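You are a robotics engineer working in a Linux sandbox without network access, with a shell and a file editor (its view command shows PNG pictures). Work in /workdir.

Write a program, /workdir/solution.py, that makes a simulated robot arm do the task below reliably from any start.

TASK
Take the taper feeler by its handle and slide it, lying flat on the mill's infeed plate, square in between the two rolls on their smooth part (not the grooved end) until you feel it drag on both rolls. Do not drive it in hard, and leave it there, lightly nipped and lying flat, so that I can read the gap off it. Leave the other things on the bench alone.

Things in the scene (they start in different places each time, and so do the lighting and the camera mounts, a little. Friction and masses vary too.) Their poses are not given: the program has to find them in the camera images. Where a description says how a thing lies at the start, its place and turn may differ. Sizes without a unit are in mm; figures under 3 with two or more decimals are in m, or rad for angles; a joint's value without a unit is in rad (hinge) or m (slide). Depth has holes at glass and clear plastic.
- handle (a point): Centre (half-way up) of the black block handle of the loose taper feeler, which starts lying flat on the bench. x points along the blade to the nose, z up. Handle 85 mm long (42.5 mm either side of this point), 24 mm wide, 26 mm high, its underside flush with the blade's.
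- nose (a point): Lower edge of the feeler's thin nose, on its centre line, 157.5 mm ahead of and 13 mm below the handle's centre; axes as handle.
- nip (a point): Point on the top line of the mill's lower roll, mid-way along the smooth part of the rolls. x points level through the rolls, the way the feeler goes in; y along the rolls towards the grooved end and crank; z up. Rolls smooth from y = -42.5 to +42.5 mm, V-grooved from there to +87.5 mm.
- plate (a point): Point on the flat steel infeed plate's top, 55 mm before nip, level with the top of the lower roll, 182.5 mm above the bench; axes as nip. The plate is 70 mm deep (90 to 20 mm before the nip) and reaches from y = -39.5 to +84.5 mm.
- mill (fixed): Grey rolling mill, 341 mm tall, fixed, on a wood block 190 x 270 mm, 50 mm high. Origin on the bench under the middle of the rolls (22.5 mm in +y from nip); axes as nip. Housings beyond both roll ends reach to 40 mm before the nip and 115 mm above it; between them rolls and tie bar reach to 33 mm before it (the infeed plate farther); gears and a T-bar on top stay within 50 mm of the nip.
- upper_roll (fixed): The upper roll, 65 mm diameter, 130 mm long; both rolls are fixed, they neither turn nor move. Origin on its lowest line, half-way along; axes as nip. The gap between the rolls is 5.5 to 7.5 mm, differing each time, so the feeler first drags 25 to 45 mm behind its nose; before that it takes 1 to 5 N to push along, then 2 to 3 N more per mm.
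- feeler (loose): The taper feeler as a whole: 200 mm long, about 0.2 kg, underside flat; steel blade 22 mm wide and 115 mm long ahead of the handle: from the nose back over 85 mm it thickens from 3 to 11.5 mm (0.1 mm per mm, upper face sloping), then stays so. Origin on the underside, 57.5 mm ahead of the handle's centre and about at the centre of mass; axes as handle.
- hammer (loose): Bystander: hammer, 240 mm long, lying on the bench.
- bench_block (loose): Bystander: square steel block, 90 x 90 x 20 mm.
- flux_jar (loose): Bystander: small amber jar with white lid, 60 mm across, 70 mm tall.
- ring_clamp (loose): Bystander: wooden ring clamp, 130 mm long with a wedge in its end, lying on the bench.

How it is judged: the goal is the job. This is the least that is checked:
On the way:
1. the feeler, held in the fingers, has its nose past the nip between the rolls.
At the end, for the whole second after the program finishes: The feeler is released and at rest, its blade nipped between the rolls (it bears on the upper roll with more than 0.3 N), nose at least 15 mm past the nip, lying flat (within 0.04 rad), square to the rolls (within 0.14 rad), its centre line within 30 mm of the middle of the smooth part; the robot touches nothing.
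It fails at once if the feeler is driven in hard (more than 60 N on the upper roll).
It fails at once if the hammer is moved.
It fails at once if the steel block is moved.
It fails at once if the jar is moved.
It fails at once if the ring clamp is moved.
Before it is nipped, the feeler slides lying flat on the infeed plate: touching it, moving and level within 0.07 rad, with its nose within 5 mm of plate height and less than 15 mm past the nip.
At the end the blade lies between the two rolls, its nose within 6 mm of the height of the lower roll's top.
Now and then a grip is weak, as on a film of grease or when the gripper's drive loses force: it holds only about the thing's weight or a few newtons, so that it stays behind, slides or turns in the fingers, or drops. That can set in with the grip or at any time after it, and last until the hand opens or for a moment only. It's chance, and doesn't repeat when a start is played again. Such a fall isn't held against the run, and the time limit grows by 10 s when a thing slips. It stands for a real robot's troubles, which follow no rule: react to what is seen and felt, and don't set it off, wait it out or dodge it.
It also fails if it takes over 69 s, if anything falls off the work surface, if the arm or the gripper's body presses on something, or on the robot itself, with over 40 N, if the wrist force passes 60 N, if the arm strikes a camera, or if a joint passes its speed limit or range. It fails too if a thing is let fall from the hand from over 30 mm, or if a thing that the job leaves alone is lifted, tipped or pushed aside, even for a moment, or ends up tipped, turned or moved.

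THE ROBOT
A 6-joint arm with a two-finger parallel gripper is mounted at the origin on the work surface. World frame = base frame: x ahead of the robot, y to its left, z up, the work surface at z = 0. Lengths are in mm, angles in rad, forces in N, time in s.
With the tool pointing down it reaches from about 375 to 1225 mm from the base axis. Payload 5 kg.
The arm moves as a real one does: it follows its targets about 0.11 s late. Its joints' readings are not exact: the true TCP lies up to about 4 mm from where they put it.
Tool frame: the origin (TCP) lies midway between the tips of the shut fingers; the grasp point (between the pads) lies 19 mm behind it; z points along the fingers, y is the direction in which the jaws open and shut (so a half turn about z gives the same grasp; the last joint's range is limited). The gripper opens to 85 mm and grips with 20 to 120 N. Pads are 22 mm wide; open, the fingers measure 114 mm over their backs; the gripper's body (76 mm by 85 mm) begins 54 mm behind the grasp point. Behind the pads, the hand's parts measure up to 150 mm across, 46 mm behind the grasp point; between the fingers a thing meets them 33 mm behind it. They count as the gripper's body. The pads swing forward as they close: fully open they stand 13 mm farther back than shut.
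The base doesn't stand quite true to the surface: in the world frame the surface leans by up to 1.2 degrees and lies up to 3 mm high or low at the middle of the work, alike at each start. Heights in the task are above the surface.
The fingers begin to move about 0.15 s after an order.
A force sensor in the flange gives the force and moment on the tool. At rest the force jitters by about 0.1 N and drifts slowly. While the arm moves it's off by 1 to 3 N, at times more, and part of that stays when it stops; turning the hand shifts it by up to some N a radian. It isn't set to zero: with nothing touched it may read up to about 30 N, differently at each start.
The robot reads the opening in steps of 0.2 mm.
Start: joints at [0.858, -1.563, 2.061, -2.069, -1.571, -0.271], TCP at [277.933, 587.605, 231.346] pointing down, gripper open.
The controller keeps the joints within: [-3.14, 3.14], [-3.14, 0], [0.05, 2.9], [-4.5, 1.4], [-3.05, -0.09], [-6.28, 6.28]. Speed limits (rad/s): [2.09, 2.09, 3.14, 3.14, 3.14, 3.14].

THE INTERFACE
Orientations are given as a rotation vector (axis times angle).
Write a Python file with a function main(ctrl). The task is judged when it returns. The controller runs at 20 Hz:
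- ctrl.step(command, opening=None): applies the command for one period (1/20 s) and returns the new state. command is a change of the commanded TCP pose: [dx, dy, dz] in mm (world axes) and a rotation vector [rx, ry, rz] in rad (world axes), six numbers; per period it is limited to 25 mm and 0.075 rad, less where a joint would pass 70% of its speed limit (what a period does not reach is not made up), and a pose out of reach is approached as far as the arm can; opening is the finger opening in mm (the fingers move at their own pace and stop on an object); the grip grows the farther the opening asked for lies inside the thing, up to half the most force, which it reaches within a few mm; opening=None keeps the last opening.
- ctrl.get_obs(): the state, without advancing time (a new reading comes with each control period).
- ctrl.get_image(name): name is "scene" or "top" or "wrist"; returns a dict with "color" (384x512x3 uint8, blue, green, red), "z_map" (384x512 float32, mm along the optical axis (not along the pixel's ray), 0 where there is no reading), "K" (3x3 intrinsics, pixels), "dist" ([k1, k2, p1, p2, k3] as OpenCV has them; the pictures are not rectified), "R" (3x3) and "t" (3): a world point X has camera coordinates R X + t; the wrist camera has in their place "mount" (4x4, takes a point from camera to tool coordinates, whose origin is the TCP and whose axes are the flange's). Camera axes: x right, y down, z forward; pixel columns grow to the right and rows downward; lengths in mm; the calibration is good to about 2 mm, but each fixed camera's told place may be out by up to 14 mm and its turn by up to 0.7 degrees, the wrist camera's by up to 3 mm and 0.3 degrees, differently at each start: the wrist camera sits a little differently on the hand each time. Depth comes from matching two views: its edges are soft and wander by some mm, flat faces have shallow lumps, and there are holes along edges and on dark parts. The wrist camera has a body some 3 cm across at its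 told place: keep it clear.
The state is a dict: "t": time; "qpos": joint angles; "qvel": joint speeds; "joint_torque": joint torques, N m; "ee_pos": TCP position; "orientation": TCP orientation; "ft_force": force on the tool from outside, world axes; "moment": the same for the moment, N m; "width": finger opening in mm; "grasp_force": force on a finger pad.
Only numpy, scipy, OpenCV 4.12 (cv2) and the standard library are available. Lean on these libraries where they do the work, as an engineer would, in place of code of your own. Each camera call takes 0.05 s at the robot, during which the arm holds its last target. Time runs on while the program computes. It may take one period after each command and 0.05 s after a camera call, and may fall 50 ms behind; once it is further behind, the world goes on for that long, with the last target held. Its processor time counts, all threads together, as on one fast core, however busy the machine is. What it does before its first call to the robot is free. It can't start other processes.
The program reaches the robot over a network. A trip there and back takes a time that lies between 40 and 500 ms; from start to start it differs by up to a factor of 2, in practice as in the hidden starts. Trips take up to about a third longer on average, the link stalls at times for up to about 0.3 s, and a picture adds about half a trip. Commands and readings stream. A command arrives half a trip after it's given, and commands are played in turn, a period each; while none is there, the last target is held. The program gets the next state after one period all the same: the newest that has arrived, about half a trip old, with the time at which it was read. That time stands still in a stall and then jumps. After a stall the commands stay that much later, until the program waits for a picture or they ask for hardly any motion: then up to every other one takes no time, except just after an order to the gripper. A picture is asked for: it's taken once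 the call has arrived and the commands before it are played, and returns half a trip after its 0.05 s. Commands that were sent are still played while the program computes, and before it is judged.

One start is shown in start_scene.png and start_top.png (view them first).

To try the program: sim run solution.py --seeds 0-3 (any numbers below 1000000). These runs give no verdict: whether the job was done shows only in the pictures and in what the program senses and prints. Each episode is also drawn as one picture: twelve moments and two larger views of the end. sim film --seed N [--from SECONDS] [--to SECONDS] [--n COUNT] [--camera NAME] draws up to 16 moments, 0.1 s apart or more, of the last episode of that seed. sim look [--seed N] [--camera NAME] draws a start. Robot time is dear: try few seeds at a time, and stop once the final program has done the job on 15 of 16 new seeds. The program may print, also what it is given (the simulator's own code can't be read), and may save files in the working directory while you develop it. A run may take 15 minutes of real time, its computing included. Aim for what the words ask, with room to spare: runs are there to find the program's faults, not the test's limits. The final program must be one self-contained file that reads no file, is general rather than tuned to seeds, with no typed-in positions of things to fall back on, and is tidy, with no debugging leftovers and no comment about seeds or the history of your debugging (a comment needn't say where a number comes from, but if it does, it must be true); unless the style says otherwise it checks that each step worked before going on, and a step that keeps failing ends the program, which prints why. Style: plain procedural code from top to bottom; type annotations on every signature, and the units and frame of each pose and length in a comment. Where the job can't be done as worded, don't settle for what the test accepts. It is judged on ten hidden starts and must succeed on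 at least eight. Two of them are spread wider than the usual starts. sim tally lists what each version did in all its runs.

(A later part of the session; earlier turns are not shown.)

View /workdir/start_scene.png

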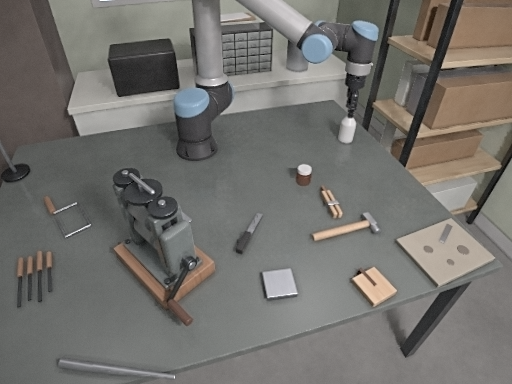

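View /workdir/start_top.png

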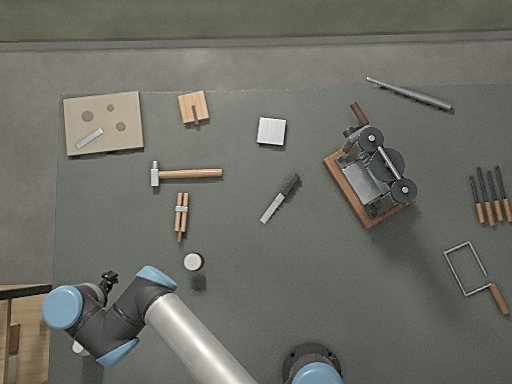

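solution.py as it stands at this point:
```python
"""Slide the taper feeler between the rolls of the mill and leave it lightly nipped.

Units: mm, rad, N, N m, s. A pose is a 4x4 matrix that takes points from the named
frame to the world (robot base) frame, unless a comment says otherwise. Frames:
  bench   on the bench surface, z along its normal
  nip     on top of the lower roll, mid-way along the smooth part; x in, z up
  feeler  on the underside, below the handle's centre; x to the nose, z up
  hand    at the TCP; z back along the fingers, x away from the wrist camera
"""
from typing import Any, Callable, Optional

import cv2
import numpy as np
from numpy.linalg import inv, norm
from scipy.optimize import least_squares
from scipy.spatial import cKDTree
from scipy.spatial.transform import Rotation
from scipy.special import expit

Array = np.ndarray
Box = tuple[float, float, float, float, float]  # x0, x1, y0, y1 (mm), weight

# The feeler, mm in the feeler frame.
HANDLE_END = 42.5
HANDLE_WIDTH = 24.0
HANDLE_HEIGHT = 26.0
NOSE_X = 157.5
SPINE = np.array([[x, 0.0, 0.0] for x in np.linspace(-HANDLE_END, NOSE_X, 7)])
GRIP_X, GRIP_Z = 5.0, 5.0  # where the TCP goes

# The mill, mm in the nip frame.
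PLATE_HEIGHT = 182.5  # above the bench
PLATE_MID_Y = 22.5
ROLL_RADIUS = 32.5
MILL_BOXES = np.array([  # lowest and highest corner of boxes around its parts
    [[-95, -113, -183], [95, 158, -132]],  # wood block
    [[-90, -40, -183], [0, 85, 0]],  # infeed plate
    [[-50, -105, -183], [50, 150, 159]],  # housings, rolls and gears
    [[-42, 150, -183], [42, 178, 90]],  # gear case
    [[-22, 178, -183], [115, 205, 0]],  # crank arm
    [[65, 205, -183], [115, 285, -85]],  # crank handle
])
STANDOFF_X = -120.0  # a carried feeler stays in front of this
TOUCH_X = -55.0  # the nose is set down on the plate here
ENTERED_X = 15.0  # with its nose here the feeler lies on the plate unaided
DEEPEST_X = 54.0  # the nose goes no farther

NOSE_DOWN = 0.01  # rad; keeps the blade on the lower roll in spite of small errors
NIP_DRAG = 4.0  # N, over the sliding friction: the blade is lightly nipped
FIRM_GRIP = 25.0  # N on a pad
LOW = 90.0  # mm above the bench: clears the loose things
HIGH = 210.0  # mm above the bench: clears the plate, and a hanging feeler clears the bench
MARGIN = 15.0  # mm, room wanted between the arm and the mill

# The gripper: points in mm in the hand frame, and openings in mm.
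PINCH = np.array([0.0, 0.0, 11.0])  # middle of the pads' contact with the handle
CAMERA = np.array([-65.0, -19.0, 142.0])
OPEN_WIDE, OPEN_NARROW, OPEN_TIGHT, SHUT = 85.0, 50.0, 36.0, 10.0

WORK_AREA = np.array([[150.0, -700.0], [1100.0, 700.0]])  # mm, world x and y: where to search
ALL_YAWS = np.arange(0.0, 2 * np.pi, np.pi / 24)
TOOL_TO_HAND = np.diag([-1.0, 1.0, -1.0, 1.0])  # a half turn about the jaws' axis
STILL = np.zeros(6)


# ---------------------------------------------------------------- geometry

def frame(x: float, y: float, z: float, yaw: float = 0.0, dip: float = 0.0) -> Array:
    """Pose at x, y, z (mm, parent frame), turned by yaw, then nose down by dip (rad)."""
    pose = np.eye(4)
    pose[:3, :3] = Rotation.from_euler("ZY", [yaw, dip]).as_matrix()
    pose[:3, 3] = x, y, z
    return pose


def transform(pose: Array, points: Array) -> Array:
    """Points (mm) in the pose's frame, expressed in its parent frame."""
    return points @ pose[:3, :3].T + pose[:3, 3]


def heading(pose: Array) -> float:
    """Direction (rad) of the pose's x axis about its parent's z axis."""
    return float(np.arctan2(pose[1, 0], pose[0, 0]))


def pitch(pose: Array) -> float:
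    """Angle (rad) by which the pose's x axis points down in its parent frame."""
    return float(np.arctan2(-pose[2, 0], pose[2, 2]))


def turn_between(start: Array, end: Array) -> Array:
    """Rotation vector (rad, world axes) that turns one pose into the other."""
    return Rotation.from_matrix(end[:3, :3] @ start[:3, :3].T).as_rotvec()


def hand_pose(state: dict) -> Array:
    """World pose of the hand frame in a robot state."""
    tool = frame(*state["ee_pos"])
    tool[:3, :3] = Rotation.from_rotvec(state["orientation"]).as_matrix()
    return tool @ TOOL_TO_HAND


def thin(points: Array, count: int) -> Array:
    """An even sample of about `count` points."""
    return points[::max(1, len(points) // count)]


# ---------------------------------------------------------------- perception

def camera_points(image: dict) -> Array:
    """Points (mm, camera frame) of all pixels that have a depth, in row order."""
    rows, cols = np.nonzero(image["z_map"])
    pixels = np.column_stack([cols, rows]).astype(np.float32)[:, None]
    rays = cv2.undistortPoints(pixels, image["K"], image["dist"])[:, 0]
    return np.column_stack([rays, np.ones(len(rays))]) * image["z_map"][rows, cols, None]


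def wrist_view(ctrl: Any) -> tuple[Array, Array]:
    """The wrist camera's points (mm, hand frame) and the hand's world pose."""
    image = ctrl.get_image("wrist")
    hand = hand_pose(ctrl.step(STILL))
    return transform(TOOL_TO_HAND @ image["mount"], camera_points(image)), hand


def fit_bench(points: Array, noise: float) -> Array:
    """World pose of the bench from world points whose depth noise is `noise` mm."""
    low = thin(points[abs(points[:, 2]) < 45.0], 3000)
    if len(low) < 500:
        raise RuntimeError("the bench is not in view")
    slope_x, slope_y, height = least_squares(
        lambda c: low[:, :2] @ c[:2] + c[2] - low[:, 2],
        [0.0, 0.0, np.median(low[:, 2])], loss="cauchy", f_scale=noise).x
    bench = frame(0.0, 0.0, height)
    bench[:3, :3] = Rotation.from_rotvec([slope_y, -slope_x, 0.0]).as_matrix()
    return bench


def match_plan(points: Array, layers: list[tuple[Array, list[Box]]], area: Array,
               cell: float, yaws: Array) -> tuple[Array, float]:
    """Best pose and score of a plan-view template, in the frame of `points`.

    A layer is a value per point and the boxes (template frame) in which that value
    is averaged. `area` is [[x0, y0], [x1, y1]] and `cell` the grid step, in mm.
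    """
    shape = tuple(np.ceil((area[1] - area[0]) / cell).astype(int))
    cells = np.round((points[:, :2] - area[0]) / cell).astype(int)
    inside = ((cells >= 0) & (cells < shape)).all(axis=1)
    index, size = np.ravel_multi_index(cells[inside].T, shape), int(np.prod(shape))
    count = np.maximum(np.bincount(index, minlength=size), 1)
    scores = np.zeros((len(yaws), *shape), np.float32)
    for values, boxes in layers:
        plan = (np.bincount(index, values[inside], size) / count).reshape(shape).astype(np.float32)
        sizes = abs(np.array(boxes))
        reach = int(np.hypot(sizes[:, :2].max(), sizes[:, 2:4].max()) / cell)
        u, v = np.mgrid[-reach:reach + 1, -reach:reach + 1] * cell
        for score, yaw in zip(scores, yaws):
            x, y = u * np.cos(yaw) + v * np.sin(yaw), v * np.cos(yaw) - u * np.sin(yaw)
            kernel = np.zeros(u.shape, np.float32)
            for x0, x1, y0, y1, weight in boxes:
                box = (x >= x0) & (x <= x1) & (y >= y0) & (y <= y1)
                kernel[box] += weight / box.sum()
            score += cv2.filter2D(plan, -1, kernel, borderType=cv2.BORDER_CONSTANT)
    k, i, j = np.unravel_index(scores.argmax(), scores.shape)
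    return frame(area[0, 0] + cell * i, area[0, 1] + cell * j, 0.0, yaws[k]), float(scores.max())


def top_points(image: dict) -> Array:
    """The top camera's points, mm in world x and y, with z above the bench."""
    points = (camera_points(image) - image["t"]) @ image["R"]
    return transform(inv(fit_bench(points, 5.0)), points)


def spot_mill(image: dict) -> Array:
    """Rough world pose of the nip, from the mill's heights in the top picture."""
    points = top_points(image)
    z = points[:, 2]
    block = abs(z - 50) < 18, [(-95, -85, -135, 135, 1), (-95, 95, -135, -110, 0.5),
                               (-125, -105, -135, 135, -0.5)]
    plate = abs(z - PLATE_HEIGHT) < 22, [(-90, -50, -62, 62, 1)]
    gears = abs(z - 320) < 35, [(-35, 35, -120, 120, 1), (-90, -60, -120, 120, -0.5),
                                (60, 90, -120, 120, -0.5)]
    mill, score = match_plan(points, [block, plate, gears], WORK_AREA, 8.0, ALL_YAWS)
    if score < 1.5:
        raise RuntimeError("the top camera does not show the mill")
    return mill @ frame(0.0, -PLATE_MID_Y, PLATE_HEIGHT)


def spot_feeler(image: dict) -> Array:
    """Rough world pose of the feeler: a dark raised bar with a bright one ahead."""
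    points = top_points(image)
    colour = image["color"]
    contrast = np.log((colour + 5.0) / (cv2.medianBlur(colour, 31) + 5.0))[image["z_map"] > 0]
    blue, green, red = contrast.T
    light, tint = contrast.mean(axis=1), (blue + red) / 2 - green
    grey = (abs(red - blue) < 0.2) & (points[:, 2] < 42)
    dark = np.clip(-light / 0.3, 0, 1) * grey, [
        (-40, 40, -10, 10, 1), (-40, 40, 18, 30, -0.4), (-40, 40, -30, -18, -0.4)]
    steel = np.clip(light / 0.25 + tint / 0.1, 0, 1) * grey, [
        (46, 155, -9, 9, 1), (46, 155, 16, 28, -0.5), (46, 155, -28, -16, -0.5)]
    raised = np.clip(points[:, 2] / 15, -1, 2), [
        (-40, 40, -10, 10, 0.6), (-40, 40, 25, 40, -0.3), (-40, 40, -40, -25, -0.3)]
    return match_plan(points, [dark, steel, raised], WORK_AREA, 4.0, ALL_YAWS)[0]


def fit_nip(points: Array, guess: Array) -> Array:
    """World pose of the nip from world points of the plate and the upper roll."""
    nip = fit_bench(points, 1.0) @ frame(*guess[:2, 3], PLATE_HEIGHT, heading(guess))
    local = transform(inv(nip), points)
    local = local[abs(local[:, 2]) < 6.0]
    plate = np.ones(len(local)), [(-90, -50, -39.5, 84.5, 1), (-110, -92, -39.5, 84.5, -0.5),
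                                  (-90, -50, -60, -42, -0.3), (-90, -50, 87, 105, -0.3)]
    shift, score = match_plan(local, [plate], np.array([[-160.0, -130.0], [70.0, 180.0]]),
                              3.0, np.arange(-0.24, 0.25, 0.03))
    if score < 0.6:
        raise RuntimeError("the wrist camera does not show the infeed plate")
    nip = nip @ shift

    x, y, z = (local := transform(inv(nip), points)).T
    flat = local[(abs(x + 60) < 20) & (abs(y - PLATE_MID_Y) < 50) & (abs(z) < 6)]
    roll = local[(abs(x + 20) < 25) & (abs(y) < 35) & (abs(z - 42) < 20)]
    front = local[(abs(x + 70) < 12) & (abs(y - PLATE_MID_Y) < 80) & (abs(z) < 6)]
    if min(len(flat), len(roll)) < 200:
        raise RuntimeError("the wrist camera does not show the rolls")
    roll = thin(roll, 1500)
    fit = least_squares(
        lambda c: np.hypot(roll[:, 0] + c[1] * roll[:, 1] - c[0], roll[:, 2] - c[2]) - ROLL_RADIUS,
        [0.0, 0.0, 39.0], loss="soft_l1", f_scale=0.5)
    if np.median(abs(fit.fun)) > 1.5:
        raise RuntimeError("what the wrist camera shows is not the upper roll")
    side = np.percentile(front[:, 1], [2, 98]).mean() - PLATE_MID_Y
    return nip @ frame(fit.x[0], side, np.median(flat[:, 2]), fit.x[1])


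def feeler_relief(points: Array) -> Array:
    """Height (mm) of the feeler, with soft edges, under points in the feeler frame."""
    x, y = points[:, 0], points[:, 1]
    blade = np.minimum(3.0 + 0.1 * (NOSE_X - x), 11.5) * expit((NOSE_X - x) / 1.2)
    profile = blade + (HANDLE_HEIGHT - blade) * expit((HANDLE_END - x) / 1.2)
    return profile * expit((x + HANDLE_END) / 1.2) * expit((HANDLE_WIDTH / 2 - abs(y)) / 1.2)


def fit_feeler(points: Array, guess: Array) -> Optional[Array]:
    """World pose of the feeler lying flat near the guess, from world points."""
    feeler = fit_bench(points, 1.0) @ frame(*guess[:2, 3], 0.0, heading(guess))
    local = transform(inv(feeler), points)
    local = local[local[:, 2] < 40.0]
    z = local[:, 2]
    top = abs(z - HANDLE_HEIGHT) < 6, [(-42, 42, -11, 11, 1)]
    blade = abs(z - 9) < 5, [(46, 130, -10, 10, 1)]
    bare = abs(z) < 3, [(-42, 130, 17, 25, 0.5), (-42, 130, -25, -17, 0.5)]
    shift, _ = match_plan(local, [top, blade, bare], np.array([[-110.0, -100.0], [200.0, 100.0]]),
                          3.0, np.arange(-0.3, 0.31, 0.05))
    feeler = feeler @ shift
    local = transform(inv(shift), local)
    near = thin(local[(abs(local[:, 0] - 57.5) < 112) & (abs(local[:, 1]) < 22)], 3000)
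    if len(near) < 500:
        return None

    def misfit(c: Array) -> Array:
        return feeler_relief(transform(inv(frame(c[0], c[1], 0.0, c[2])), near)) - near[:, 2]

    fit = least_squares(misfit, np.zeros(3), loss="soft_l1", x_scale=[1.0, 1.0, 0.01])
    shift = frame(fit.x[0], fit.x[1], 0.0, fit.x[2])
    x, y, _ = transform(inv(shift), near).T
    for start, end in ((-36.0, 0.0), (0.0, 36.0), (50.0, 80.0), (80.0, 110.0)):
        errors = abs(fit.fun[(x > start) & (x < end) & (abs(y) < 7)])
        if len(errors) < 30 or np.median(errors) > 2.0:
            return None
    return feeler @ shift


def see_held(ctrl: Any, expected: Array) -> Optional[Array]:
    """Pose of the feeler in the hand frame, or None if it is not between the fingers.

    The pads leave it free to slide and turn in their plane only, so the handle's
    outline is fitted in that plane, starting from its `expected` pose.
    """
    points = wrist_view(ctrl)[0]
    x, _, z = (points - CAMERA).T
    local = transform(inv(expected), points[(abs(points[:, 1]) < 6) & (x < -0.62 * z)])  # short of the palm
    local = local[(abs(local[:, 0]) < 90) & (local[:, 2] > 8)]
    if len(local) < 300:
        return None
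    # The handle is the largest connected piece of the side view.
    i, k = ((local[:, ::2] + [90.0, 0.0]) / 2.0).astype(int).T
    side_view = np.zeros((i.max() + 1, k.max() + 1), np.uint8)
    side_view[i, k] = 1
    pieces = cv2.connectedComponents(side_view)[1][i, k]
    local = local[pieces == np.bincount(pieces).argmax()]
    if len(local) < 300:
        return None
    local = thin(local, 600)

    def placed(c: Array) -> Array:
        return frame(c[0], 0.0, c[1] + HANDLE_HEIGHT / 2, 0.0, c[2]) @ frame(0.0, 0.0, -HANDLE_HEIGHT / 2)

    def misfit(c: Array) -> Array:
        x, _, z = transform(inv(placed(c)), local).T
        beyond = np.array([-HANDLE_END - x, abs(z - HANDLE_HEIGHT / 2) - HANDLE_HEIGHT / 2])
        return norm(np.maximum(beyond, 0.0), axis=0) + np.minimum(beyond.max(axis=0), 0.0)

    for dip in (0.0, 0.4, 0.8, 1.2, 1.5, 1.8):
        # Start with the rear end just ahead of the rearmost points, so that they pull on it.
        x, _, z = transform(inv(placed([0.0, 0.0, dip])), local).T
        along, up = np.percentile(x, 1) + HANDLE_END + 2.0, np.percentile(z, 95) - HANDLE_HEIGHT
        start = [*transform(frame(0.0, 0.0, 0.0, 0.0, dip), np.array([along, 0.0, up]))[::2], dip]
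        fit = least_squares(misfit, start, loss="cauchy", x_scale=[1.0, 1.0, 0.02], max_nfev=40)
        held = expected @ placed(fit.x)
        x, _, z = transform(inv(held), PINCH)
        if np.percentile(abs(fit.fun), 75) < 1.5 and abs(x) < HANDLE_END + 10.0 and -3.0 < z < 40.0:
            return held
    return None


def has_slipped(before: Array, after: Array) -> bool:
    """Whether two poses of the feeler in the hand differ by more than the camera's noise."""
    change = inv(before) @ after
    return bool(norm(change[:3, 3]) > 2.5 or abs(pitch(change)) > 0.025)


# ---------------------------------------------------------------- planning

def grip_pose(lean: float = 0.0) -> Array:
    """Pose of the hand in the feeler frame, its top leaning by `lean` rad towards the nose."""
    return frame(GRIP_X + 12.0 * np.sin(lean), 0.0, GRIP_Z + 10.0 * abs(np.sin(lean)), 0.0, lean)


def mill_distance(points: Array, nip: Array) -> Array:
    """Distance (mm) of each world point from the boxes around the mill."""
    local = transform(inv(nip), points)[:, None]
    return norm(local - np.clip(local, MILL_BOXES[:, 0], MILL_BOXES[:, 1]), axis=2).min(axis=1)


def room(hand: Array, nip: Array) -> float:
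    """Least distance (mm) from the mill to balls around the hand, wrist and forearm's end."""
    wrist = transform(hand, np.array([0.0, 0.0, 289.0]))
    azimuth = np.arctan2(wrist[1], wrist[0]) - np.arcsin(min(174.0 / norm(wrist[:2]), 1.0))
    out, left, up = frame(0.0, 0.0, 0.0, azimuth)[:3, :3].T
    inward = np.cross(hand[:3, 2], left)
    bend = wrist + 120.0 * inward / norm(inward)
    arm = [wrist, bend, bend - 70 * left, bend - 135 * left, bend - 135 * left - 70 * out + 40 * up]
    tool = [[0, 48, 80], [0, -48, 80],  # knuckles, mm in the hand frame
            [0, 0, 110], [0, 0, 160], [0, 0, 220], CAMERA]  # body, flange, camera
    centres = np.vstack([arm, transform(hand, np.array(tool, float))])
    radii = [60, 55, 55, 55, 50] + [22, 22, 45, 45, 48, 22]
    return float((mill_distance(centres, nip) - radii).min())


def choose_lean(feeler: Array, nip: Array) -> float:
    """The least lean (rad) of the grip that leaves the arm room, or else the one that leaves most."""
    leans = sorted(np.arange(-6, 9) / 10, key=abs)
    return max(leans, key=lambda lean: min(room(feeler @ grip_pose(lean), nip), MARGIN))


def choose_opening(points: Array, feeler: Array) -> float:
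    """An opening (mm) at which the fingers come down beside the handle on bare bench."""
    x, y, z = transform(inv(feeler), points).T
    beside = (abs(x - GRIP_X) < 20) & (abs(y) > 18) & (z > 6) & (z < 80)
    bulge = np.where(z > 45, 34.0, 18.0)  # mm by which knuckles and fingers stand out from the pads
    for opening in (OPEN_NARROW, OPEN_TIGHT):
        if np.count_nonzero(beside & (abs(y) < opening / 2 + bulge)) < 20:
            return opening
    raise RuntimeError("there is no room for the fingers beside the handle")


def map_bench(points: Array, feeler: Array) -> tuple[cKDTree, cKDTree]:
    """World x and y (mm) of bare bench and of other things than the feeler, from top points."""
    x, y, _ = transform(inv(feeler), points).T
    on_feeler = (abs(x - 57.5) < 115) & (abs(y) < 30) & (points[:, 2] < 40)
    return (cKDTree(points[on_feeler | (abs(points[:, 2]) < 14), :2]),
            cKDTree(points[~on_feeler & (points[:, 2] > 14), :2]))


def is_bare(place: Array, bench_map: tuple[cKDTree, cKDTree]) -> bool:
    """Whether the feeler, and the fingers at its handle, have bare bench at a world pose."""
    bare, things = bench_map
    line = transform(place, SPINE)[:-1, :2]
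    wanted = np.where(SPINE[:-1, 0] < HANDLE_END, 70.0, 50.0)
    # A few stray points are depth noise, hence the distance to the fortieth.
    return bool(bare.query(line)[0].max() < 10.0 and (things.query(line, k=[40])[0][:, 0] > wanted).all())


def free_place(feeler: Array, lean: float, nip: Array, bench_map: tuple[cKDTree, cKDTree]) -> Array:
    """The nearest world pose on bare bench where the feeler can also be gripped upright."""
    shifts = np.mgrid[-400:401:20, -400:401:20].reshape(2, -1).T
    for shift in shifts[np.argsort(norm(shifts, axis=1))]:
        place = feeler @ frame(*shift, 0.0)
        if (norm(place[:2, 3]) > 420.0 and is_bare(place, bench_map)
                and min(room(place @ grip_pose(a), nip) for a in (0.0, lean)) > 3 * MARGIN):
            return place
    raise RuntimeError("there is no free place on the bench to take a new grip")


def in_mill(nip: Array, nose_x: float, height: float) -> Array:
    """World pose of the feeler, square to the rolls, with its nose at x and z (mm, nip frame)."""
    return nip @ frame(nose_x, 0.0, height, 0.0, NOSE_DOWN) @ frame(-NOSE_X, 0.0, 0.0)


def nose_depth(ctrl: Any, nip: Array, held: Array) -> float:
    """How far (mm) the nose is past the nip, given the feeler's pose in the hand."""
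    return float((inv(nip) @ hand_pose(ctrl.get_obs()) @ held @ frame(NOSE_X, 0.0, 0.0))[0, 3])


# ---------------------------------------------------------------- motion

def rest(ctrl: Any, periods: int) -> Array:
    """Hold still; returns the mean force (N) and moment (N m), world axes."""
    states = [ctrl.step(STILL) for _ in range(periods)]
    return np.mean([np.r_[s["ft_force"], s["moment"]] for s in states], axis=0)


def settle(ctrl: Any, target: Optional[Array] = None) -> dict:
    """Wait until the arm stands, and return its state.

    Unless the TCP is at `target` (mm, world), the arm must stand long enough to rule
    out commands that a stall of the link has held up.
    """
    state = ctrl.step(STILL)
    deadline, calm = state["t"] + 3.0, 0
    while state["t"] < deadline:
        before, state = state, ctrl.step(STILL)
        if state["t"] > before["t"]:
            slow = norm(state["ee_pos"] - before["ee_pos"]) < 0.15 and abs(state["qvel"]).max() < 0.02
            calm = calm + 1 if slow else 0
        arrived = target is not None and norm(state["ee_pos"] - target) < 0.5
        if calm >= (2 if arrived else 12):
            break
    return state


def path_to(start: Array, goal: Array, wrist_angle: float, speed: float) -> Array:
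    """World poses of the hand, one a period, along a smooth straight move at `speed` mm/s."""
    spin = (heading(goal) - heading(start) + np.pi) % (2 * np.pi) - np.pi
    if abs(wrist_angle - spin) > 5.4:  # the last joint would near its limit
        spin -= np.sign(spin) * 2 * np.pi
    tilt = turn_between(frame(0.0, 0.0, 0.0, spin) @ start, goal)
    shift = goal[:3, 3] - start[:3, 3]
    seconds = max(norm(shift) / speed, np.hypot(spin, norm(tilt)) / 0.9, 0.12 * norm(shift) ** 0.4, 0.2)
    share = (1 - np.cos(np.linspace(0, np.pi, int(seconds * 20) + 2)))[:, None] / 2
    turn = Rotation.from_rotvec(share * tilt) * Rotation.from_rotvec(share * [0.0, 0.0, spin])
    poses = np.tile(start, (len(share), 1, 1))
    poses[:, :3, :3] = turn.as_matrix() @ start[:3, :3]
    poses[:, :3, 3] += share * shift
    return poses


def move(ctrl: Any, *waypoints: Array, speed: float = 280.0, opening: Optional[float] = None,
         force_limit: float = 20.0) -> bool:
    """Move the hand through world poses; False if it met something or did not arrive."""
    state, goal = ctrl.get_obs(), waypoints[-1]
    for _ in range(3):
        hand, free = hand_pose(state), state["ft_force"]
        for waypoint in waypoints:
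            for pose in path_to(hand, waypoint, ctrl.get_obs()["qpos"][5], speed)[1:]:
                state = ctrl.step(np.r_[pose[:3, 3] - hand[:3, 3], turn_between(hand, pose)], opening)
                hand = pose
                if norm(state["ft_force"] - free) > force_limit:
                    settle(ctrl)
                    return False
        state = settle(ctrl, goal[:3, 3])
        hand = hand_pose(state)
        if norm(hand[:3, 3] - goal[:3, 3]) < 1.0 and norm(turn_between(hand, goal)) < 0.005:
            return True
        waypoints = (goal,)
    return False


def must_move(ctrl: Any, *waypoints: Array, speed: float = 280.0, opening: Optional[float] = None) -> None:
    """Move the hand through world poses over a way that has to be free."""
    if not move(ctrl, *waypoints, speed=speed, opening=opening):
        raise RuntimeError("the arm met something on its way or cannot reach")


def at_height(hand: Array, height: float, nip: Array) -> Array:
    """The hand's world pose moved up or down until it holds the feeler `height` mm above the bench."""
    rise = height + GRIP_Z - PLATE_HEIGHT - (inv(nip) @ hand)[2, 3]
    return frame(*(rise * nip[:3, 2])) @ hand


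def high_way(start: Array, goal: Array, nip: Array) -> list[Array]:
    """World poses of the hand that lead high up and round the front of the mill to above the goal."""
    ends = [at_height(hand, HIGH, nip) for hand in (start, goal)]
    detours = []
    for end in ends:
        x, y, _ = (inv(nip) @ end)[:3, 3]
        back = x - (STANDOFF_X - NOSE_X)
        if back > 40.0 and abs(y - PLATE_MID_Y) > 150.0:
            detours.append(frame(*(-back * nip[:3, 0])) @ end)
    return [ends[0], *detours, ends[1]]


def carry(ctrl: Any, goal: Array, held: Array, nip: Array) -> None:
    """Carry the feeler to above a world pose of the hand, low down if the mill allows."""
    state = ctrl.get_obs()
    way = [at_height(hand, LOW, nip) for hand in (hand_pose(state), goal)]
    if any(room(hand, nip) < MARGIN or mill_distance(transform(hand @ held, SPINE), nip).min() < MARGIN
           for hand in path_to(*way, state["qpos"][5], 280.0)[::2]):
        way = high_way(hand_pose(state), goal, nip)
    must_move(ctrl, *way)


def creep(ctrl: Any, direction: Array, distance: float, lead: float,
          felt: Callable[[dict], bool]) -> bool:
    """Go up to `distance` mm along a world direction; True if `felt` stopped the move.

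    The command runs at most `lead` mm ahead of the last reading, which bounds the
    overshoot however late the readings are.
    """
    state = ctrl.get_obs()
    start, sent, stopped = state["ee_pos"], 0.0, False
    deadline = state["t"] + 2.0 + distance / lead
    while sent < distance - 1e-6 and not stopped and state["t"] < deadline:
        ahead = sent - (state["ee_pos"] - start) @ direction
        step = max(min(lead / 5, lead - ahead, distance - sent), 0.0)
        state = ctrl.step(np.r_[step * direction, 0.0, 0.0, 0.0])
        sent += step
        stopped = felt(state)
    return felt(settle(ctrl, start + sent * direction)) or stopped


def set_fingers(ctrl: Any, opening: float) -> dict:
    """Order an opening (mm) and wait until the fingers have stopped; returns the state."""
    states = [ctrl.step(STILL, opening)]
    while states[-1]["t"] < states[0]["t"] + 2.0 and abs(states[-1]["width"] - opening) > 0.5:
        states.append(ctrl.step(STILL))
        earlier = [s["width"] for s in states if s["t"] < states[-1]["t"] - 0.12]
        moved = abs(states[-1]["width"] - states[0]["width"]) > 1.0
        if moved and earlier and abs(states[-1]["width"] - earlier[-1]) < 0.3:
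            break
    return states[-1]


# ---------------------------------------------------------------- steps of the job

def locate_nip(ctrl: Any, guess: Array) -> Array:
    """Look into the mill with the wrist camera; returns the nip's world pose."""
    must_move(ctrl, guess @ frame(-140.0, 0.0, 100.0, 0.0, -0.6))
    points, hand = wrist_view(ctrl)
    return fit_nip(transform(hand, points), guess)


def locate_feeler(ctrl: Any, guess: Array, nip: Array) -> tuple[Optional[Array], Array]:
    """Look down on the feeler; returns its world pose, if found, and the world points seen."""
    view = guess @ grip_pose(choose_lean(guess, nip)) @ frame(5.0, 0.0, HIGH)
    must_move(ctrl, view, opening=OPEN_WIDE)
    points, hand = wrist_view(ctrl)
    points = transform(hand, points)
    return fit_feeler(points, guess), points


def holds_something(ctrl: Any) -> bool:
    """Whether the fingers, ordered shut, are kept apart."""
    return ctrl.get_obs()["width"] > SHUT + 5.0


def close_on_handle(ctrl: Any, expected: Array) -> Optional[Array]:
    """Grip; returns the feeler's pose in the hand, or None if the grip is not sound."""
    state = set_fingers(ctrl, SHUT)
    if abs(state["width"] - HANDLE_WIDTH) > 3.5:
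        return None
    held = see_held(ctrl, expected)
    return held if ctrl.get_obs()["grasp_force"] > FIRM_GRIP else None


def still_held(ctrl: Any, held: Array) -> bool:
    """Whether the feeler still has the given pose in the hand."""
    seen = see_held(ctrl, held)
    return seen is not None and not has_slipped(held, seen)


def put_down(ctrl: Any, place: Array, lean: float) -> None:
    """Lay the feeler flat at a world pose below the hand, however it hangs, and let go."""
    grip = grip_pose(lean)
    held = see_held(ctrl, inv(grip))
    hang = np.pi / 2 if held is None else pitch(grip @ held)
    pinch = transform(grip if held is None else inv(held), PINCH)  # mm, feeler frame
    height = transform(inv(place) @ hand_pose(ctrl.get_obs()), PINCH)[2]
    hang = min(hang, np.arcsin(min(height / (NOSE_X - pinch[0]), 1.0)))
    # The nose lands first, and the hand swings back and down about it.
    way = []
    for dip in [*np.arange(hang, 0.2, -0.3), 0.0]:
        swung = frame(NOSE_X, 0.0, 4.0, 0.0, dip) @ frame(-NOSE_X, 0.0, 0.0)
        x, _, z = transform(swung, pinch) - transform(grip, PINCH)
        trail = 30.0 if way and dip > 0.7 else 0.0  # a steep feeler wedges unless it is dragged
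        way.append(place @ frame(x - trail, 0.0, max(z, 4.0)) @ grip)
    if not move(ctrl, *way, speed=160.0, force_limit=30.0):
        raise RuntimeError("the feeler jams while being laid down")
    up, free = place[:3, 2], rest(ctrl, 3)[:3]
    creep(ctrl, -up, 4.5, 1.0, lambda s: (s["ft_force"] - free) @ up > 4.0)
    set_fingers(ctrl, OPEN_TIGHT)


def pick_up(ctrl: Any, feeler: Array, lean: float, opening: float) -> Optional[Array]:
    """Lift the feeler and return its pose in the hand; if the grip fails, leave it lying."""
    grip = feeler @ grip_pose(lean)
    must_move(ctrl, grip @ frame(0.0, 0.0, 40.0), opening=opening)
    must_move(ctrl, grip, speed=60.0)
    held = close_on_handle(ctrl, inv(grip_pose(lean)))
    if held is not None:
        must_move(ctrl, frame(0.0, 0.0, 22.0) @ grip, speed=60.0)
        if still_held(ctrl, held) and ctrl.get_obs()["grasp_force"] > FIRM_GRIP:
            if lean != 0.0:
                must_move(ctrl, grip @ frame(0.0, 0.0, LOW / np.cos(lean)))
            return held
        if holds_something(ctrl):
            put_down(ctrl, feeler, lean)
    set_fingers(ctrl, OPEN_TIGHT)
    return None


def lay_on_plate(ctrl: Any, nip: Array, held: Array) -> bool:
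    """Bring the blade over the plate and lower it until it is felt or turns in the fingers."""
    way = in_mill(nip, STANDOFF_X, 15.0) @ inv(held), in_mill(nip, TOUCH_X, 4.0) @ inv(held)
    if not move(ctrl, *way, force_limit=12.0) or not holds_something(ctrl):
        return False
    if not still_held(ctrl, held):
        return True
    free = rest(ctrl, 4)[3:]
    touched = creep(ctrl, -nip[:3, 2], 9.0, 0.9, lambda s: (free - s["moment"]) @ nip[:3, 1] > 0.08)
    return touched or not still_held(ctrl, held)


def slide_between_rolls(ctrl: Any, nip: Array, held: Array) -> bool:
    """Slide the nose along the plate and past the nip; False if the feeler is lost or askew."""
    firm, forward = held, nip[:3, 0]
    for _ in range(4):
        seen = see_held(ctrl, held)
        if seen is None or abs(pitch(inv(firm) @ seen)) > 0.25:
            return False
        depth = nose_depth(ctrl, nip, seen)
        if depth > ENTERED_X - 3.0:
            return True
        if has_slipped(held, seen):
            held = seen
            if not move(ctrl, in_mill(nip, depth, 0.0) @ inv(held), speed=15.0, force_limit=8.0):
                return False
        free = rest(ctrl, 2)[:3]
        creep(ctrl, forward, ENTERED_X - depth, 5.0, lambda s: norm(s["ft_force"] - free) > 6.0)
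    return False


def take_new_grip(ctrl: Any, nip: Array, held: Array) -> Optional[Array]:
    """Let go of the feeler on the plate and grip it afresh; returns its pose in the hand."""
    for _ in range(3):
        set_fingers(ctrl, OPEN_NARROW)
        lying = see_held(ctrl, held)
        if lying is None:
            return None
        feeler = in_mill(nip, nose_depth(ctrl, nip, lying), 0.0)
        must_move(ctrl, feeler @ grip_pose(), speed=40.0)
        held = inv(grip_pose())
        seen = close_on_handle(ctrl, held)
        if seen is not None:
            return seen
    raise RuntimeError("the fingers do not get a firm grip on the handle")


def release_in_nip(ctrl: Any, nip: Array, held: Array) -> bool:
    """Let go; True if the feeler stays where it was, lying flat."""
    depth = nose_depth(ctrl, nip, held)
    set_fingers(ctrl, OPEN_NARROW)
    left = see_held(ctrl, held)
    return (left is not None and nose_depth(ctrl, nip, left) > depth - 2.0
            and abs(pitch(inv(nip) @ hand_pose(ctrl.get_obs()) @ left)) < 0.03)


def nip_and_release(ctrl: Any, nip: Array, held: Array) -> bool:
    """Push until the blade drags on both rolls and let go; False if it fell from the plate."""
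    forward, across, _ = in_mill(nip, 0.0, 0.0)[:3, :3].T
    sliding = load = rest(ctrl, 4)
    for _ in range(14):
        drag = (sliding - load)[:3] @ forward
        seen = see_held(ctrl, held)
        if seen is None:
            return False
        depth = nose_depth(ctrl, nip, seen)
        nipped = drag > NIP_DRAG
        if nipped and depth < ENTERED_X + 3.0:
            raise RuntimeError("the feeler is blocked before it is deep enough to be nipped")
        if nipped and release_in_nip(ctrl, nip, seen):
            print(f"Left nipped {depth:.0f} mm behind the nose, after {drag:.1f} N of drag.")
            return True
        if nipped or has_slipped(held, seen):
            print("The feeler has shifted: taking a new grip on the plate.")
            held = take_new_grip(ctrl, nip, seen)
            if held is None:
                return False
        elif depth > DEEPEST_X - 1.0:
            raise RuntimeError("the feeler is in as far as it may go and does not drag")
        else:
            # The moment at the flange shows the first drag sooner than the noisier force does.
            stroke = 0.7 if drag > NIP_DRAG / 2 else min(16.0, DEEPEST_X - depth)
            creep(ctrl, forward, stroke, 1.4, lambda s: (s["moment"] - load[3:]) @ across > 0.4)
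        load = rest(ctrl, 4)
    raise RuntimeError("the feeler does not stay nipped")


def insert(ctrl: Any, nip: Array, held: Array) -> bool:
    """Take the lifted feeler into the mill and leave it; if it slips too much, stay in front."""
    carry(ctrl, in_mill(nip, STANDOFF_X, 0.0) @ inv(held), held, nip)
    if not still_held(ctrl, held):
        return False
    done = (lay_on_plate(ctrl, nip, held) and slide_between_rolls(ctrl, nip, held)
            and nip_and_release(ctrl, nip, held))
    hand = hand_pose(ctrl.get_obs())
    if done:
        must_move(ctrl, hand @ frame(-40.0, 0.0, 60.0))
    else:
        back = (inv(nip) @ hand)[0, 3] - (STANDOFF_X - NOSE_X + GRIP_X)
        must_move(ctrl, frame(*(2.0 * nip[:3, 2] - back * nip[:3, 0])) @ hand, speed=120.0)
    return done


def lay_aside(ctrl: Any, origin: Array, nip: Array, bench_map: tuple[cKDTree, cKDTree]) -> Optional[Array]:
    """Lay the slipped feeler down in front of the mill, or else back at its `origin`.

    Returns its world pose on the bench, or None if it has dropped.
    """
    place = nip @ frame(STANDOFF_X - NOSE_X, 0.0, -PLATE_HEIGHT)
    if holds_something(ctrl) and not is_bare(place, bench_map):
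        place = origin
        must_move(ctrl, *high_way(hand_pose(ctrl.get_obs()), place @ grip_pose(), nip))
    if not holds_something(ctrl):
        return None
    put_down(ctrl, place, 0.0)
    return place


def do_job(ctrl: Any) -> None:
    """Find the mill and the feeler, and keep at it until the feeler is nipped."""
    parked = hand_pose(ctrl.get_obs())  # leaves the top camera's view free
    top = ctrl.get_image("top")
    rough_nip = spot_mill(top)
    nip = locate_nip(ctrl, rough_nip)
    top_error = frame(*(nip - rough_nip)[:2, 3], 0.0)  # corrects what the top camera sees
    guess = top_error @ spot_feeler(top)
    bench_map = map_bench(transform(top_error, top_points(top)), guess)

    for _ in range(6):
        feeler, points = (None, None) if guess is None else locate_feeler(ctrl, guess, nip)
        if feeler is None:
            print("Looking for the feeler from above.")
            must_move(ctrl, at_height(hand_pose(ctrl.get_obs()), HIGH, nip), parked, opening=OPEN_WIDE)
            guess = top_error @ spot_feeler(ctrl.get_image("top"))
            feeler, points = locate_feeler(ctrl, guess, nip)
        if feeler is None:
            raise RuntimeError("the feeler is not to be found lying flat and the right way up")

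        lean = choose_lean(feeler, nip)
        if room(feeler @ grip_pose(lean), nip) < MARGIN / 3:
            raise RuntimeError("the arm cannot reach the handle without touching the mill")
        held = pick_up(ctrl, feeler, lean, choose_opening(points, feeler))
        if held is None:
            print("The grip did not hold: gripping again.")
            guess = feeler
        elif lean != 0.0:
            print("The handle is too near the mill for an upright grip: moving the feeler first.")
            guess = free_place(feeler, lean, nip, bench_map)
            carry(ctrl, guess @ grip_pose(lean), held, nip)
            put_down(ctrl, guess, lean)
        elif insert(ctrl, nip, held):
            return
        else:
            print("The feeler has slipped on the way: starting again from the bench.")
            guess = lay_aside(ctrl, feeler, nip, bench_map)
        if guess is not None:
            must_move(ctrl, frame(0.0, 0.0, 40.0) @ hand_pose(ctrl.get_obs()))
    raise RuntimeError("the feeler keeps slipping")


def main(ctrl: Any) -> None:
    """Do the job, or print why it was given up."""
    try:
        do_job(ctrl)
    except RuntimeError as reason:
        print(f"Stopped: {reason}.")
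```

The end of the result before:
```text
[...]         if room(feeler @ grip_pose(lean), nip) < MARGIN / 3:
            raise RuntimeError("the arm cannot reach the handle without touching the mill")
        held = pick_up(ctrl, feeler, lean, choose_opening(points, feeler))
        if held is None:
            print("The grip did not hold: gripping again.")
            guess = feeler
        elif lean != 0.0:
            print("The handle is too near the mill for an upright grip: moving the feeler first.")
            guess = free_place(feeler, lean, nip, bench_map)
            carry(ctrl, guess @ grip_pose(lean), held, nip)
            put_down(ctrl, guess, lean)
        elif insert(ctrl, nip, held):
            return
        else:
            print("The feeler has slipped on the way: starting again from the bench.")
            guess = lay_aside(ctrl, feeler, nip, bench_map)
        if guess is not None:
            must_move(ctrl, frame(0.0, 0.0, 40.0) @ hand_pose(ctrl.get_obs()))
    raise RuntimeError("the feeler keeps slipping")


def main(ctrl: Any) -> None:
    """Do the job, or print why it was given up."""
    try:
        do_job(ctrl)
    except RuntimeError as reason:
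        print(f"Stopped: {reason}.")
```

```bash
cd /workdir; python3 - <<'E'
s=open('solution.py').read()
def rep(a,b):
    global s
    assert s.count(a)==1,a
    s=s.replace(a,b)
rep("    block = abs(z - 50)","    # Heights in mm above the bench; boxes in mm about the middle of the rolls, axes as nip.\n    block = abs(z - 50)")
rep("    dark = np.clip","    # Boxes in mm in the feeler frame: each part against the bench to both sides of it.\n    dark = np.clip")
rep("    local = transform(inv(nip), points)\n    local = local[abs","    local = transform(inv(nip), points)  # mm, nip frame, as are the boxes and limits below\n    local = local[abs")
rep("    x, y, z = (local := transform(inv(nip), points)).T\n","    # The roll gives depth and direction, the plate height, and its front strip the side offset.\n    local = transform(inv(nip), points)\n    x, y, z = local.T\n")
rep("    local = transform(inv(feeler), points)\n    local = local[local","    local = transform(inv(feeler), points)  # mm, feeler frame, as are the boxes and limits below\n    local = local[local")
rep("    for start, end in ((-36","    # Each stretch of handle and blade must be in view and at its proper height.\n    for start, end in ((-36")
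rep("""    local = transform(inv(expected), points[(abs(points[:, 1]) < 6) & (x < -0.62 * z)])  # short of the palm
""","""    between_pads = (abs(points[:, 1]) < 6) & (x < -0.62 * z)  # on rays that miss the palm
    local = transform(inv(expected), points[between_pads])  # mm, expected feeler frame
""")
rep("    def placed(c: Array) -> Array:\n","    def placed(c: Array) -> Array:\n        \"\"\"The feeler slid by c[0] in x and c[1] in z (mm) and dipped by c[2] (rad).\"\"\"\n")
rep("    wrist = transform(hand, np.array([0.0, 0.0, 289.0]))\n","    # The wrist's centre is 289 mm behind the TCP and 174 mm left of the arm's plane; world points.\n    wrist = transform(hand, np.array([0.0, 0.0, 289.0]))\n")
rep("    must_move(ctrl, guess @ frame(-140.0, 0.0, 100.0, 0.0, -0.6))","    must_move(ctrl, guess @ frame(-140.0, 0.0, 100.0, 0.0, -0.6))  # mm and rad, nip frame")
rep("@ frame(5.0, 0.0, HIGH)\n","@ frame(5.0, 0.0, HIGH)  # mm, hand frame\n")
rep("frame(0.0, 0.0, 40.0), opening=opening)","frame(0.0, 0.0, 40.0), opening=opening)  # mm, hand frame")
rep("frame(0.0, 0.0, 22.0) @ grip, speed=60.0)","frame(0.0, 0.0, 22.0) @ grip, speed=60.0)  # trial lift, mm in the world")
rep("hand @ frame(-40.0, 0.0, 60.0))","hand @ frame(-40.0, 0.0, 60.0))  # mm, hand frame")
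rep("(STANDOFF_X - NOSE_X + GRIP_X)\n","(STANDOFF_X - NOSE_X + GRIP_X)  # mm along the nip's x\n")
rep("frame(0.0, 0.0, 40.0) @ hand_pose(ctrl.get_obs()))","frame(0.0, 0.0, 40.0) @ hand_pose(ctrl.get_obs()))  # mm, world")
rep("    free = rest(ctrl, 4)[3:]\n","    free = rest(ctrl, 4)[3:]  # N m; at the long lever of the blade a light touch shows in the moment\n")
rep("    hang = np.pi / 2 if held is None else pitch(grip @ held)\n","    hang = np.pi / 2 if held is None else pitch(grip @ held)  # rad\n")
rep("PINCH)[2]\n    hang","PINCH)[2]  # mm above the bench\n    hang")
rep("trail = 30.0 if way and dip > 0.7 else 0.0  # a steep","trail = 30.0 if way and dip > 0.7 else 0.0  # mm; a steep")
rep("        drag = (sliding - load)[:3] @ forward\n","        drag = (sliding - load)[:3] @ forward  # N\n")
rep("""    \"\"\"Lift the feeler and return its pose in the hand; if the grip fails, leave it lying.\"\"\"""","""    \"\"\"Lift the feeler from its world pose; returns its pose in the hand, or None if left lying.\"\"\"""")
rep("# ---------------------------------------------------------------- steps of the job\n","# ---------------------------------------------------------------- steps of the job\n# `nip` is the nip's world pose and `held` the feeler's pose in the hand frame.\n")
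rep("""Move the hand through world poses; False if it met something or did not arrive.""","""Move the hand through world poses (mm/s, mm, N); False if it met something or fell short.""")
open('solution.py','w').write(s)
E
awk 'length>110' solution.py; sed -n 318,420p solution.py; sim run solution.py --seeds 200-203
```

```text
            return held
    return None


def has_slipped(before: Array, after: Array) -> bool:
    """Whether two poses of the feeler in the hand differ by more than the camera's noise."""
    change = inv(before) @ after
    return bool(norm(change[:3, 3]) > 2.5 or abs(pitch(change)) > 0.025)


# ---------------------------------------------------------------- planning

def grip_pose(lean: float = 0.0) -> Array:
    """Pose of the hand in the feeler frame, its top leaning by `lean` rad towards the nose."""
    return frame(GRIP_X + 12.0 * np.sin(lean), 0.0, GRIP_Z + 10.0 * abs(np.sin(lean)), 0.0, lean)


def mill_distance(points: Array, nip: Array) -> Array:
    """Distance (mm) of each world point from the boxes around the mill."""
    local = transform(inv(nip), points)[:, None]
    return norm(local - np.clip(local, MILL_BOXES[:, 0], MILL_BOXES[:, 1]), axis=2).min(axis=1)


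def room(hand: Array, nip: Array) -> float:
    """Least distance (mm) from the mill to balls around the hand, wrist and forearm's end."""
    # The wrist's centre is 289 mm behind the TCP and 174 mm left of the arm's plane; world points.
    wrist = transform(hand, np.array([0.0, 0.0, 289.0]))
    azimuth = np.arctan2(wrist[1], wrist[0]) - np.arcsin(min(174.0 / norm(wrist[:2]), 1.0))
    out, left, up = frame(0.0, 0.0, 0.0, azimuth)[:3, :3].T
    inward = np.cross(hand[:3, 2], left)
    bend = wrist + 120.0 * inward / norm(inward)
    arm = [wrist, bend, bend - 70 * left, bend - 135 * left, bend - 135 * left - 70 * out + 40 * up]
    tool = [[0, 48, 80], [0, -48, 80],  # knuckles, mm in the hand frame
            [0, 0, 110], [0, 0, 160], [0, 0, 220], CAMERA]  # body, flange, camera
    centres = np.vstack([arm, transform(hand, np.array(tool, float))])
    radii = [60, 55, 55, 55, 50] + [22, 22, 45, 45, 48, 22]
    return float((mill_distance(centres, nip) - radii).min())


def choose_lean(feeler: Array, nip: Array) -> float:
    """The least lean (rad) of the grip that leaves the arm room, or else the one that leaves most."""
    leans = sorted(np.arange(-6, 9) / 10, key=abs)
    return max(leans, key=lambda lean: min(room(feeler @ grip_pose(lean), nip), MARGIN))


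def choose_opening(points: Array, feeler: Array) -> float:
    """An opening (mm) at which the fingers come down beside the handle on bare bench."""
    x, y, z = transform(inv(feeler), points).T
    beside = (abs(x - GRIP_X) < 20) & (abs(y) > 18) & (z > 6) & (z < 80)
    bulge = np.where(z > 45, 34.0, 18.0)  # mm by which knuckles and fingers stand out from the pads
    for opening in (OPEN_NARROW, OPEN_TIGHT):
        if np.count_nonzero(beside & (abs(y) < opening / 2 + bulge)) < 20:
            return opening
    raise RuntimeError("there is no room for the fingers beside the handle")


def map_bench(points: Array, feeler: Array) -> tuple[cKDTree, cKDTree]:
    """World x and y (mm) of bare bench and of other things than the feeler, from top points."""
    x, y, _ = transform(inv(feeler), points).T
    on_feeler = (abs(x - 57.5) < 115) & (abs(y) < 30) & (points[:, 2] < 40)
    return (cKDTree(points[on_feeler | (abs(points[:, 2]) < 14), :2]),
            cKDTree(points[~on_feeler & (points[:, 2] > 14), :2]))


def is_bare(place: Array, bench_map: tuple[cKDTree, cKDTree]) -> bool:
    """Whether the feeler, and the fingers at its handle, have bare bench at a world pose."""
    bare, things = bench_map
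    line = transform(place, SPINE)[:-1, :2]
    wanted = np.where(SPINE[:-1, 0] < HANDLE_END, 70.0, 50.0)
    # A few stray points are depth noise, hence the distance to the fortieth.
    return bool(bare.query(line)[0].max() < 10.0 and (things.query(line, k=[40])[0][:, 0] > wanted).all())


def free_place(feeler: Array, lean: float, nip: Array, bench_map: tuple[cKDTree, cKDTree]) -> Array:
    """The nearest world pose on bare bench where the feeler can also be gripped upright."""
    shifts = np.mgrid[-400:401:20, -400:401:20].reshape(2, -1).T
    for shift in shifts[np.argsort(norm(shifts, axis=1))]:
        place = feeler @ frame(*shift, 0.0)
        if (norm(place[:2, 3]) > 420.0 and is_bare(place, bench_map)
                and min(room(place @ grip_pose(a), nip) for a in (0.0, lean)) > 3 * MARGIN):
            return place
    raise RuntimeError("there is no free place on the bench to take a new grip")


def in_mill(nip: Array, nose_x: float, height: float) -> Array:
    """World pose of the feeler, square to the rolls, with its nose at x and z (mm, nip frame)."""
    return nip @ frame(nose_x, 0.0, height, 0.0, NOSE_DOWN) @ frame(-NOSE_X, 0.0, 0.0)


def nose_depth(ctrl: Any, nip: Array, held: Array) -> float:
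    """How far (mm) the nose is past the nip, given the feeler's pose in the hand."""
    return float((inv(nip) @ hand_pose(ctrl.get_obs()) @ held @ frame(NOSE_X, 0.0, 0.0))[0, 3])


# ---------------------------------------------------------------- motion

def rest(ctrl: Any, periods: int) -> Array:
    """Hold still; returns the mean force (N) and moment (N m), world axes."""
    states = [ctrl.step(STILL) for _ in range(periods)]
    return np.mean([np.r_[s["ft_force"], s["moment"]] for s in states], axis=0)


def settle(ctrl: Any, target: Optional[Array] = None) -> dict:
seed 200: ran (32.39 s, 0.54 s of it while the program computed)
  peaks (forces smoothed over 0.04 s; joint_speed as a share of its limit): {'wrist_N': 9.21, 'joint_speed': 0.36}
  printed:
    Left nipped 34 mm behind the nose, after 5.7 N of drag.
seed 201: ran (30.31 s, 0.54 s of it while the program computed)
  peaks (forces smoothed over 0.04 s; joint_speed as a share of its limit): {'wrist_N': 8.37, 'joint_speed': 0.44}
  printed:
    Left nipped 26 mm behind the nose, after 5.6 N of drag.
seed 202: ran (37.31 s, 0.38 s of it while the program computed)
  peaks (forces smoothed over 0.04 s; joint_speed as a share of its limit): {'wrist_N': 8.71, 'joint_speed': 0.52}
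  printed:
    Left nipped 36 mm behind the nose, after 5.8 N of drag.
seed 203: ran (35.23 s, 0.57 s of it while the program computed)
  peaks (forces smoothed over 0.04 s; joint_speed as a share of its limit): {'wrist_N': 8.07, 'joint_speed': 0.41}
  printed:
    Left nipped 36 mm behind the nose, after 7.3 N of drag.
seed 200 drawn, picture: /workdir/pics/film_37_200.png
seed 201 drawn, picture: /workdir/pics/film_37_201.png
seed 202 drawn, picture: /workdir/pics/film_37_202.png
seed 203 drawn, picture: /workdir/pics/film_37_203.png
4 run
```

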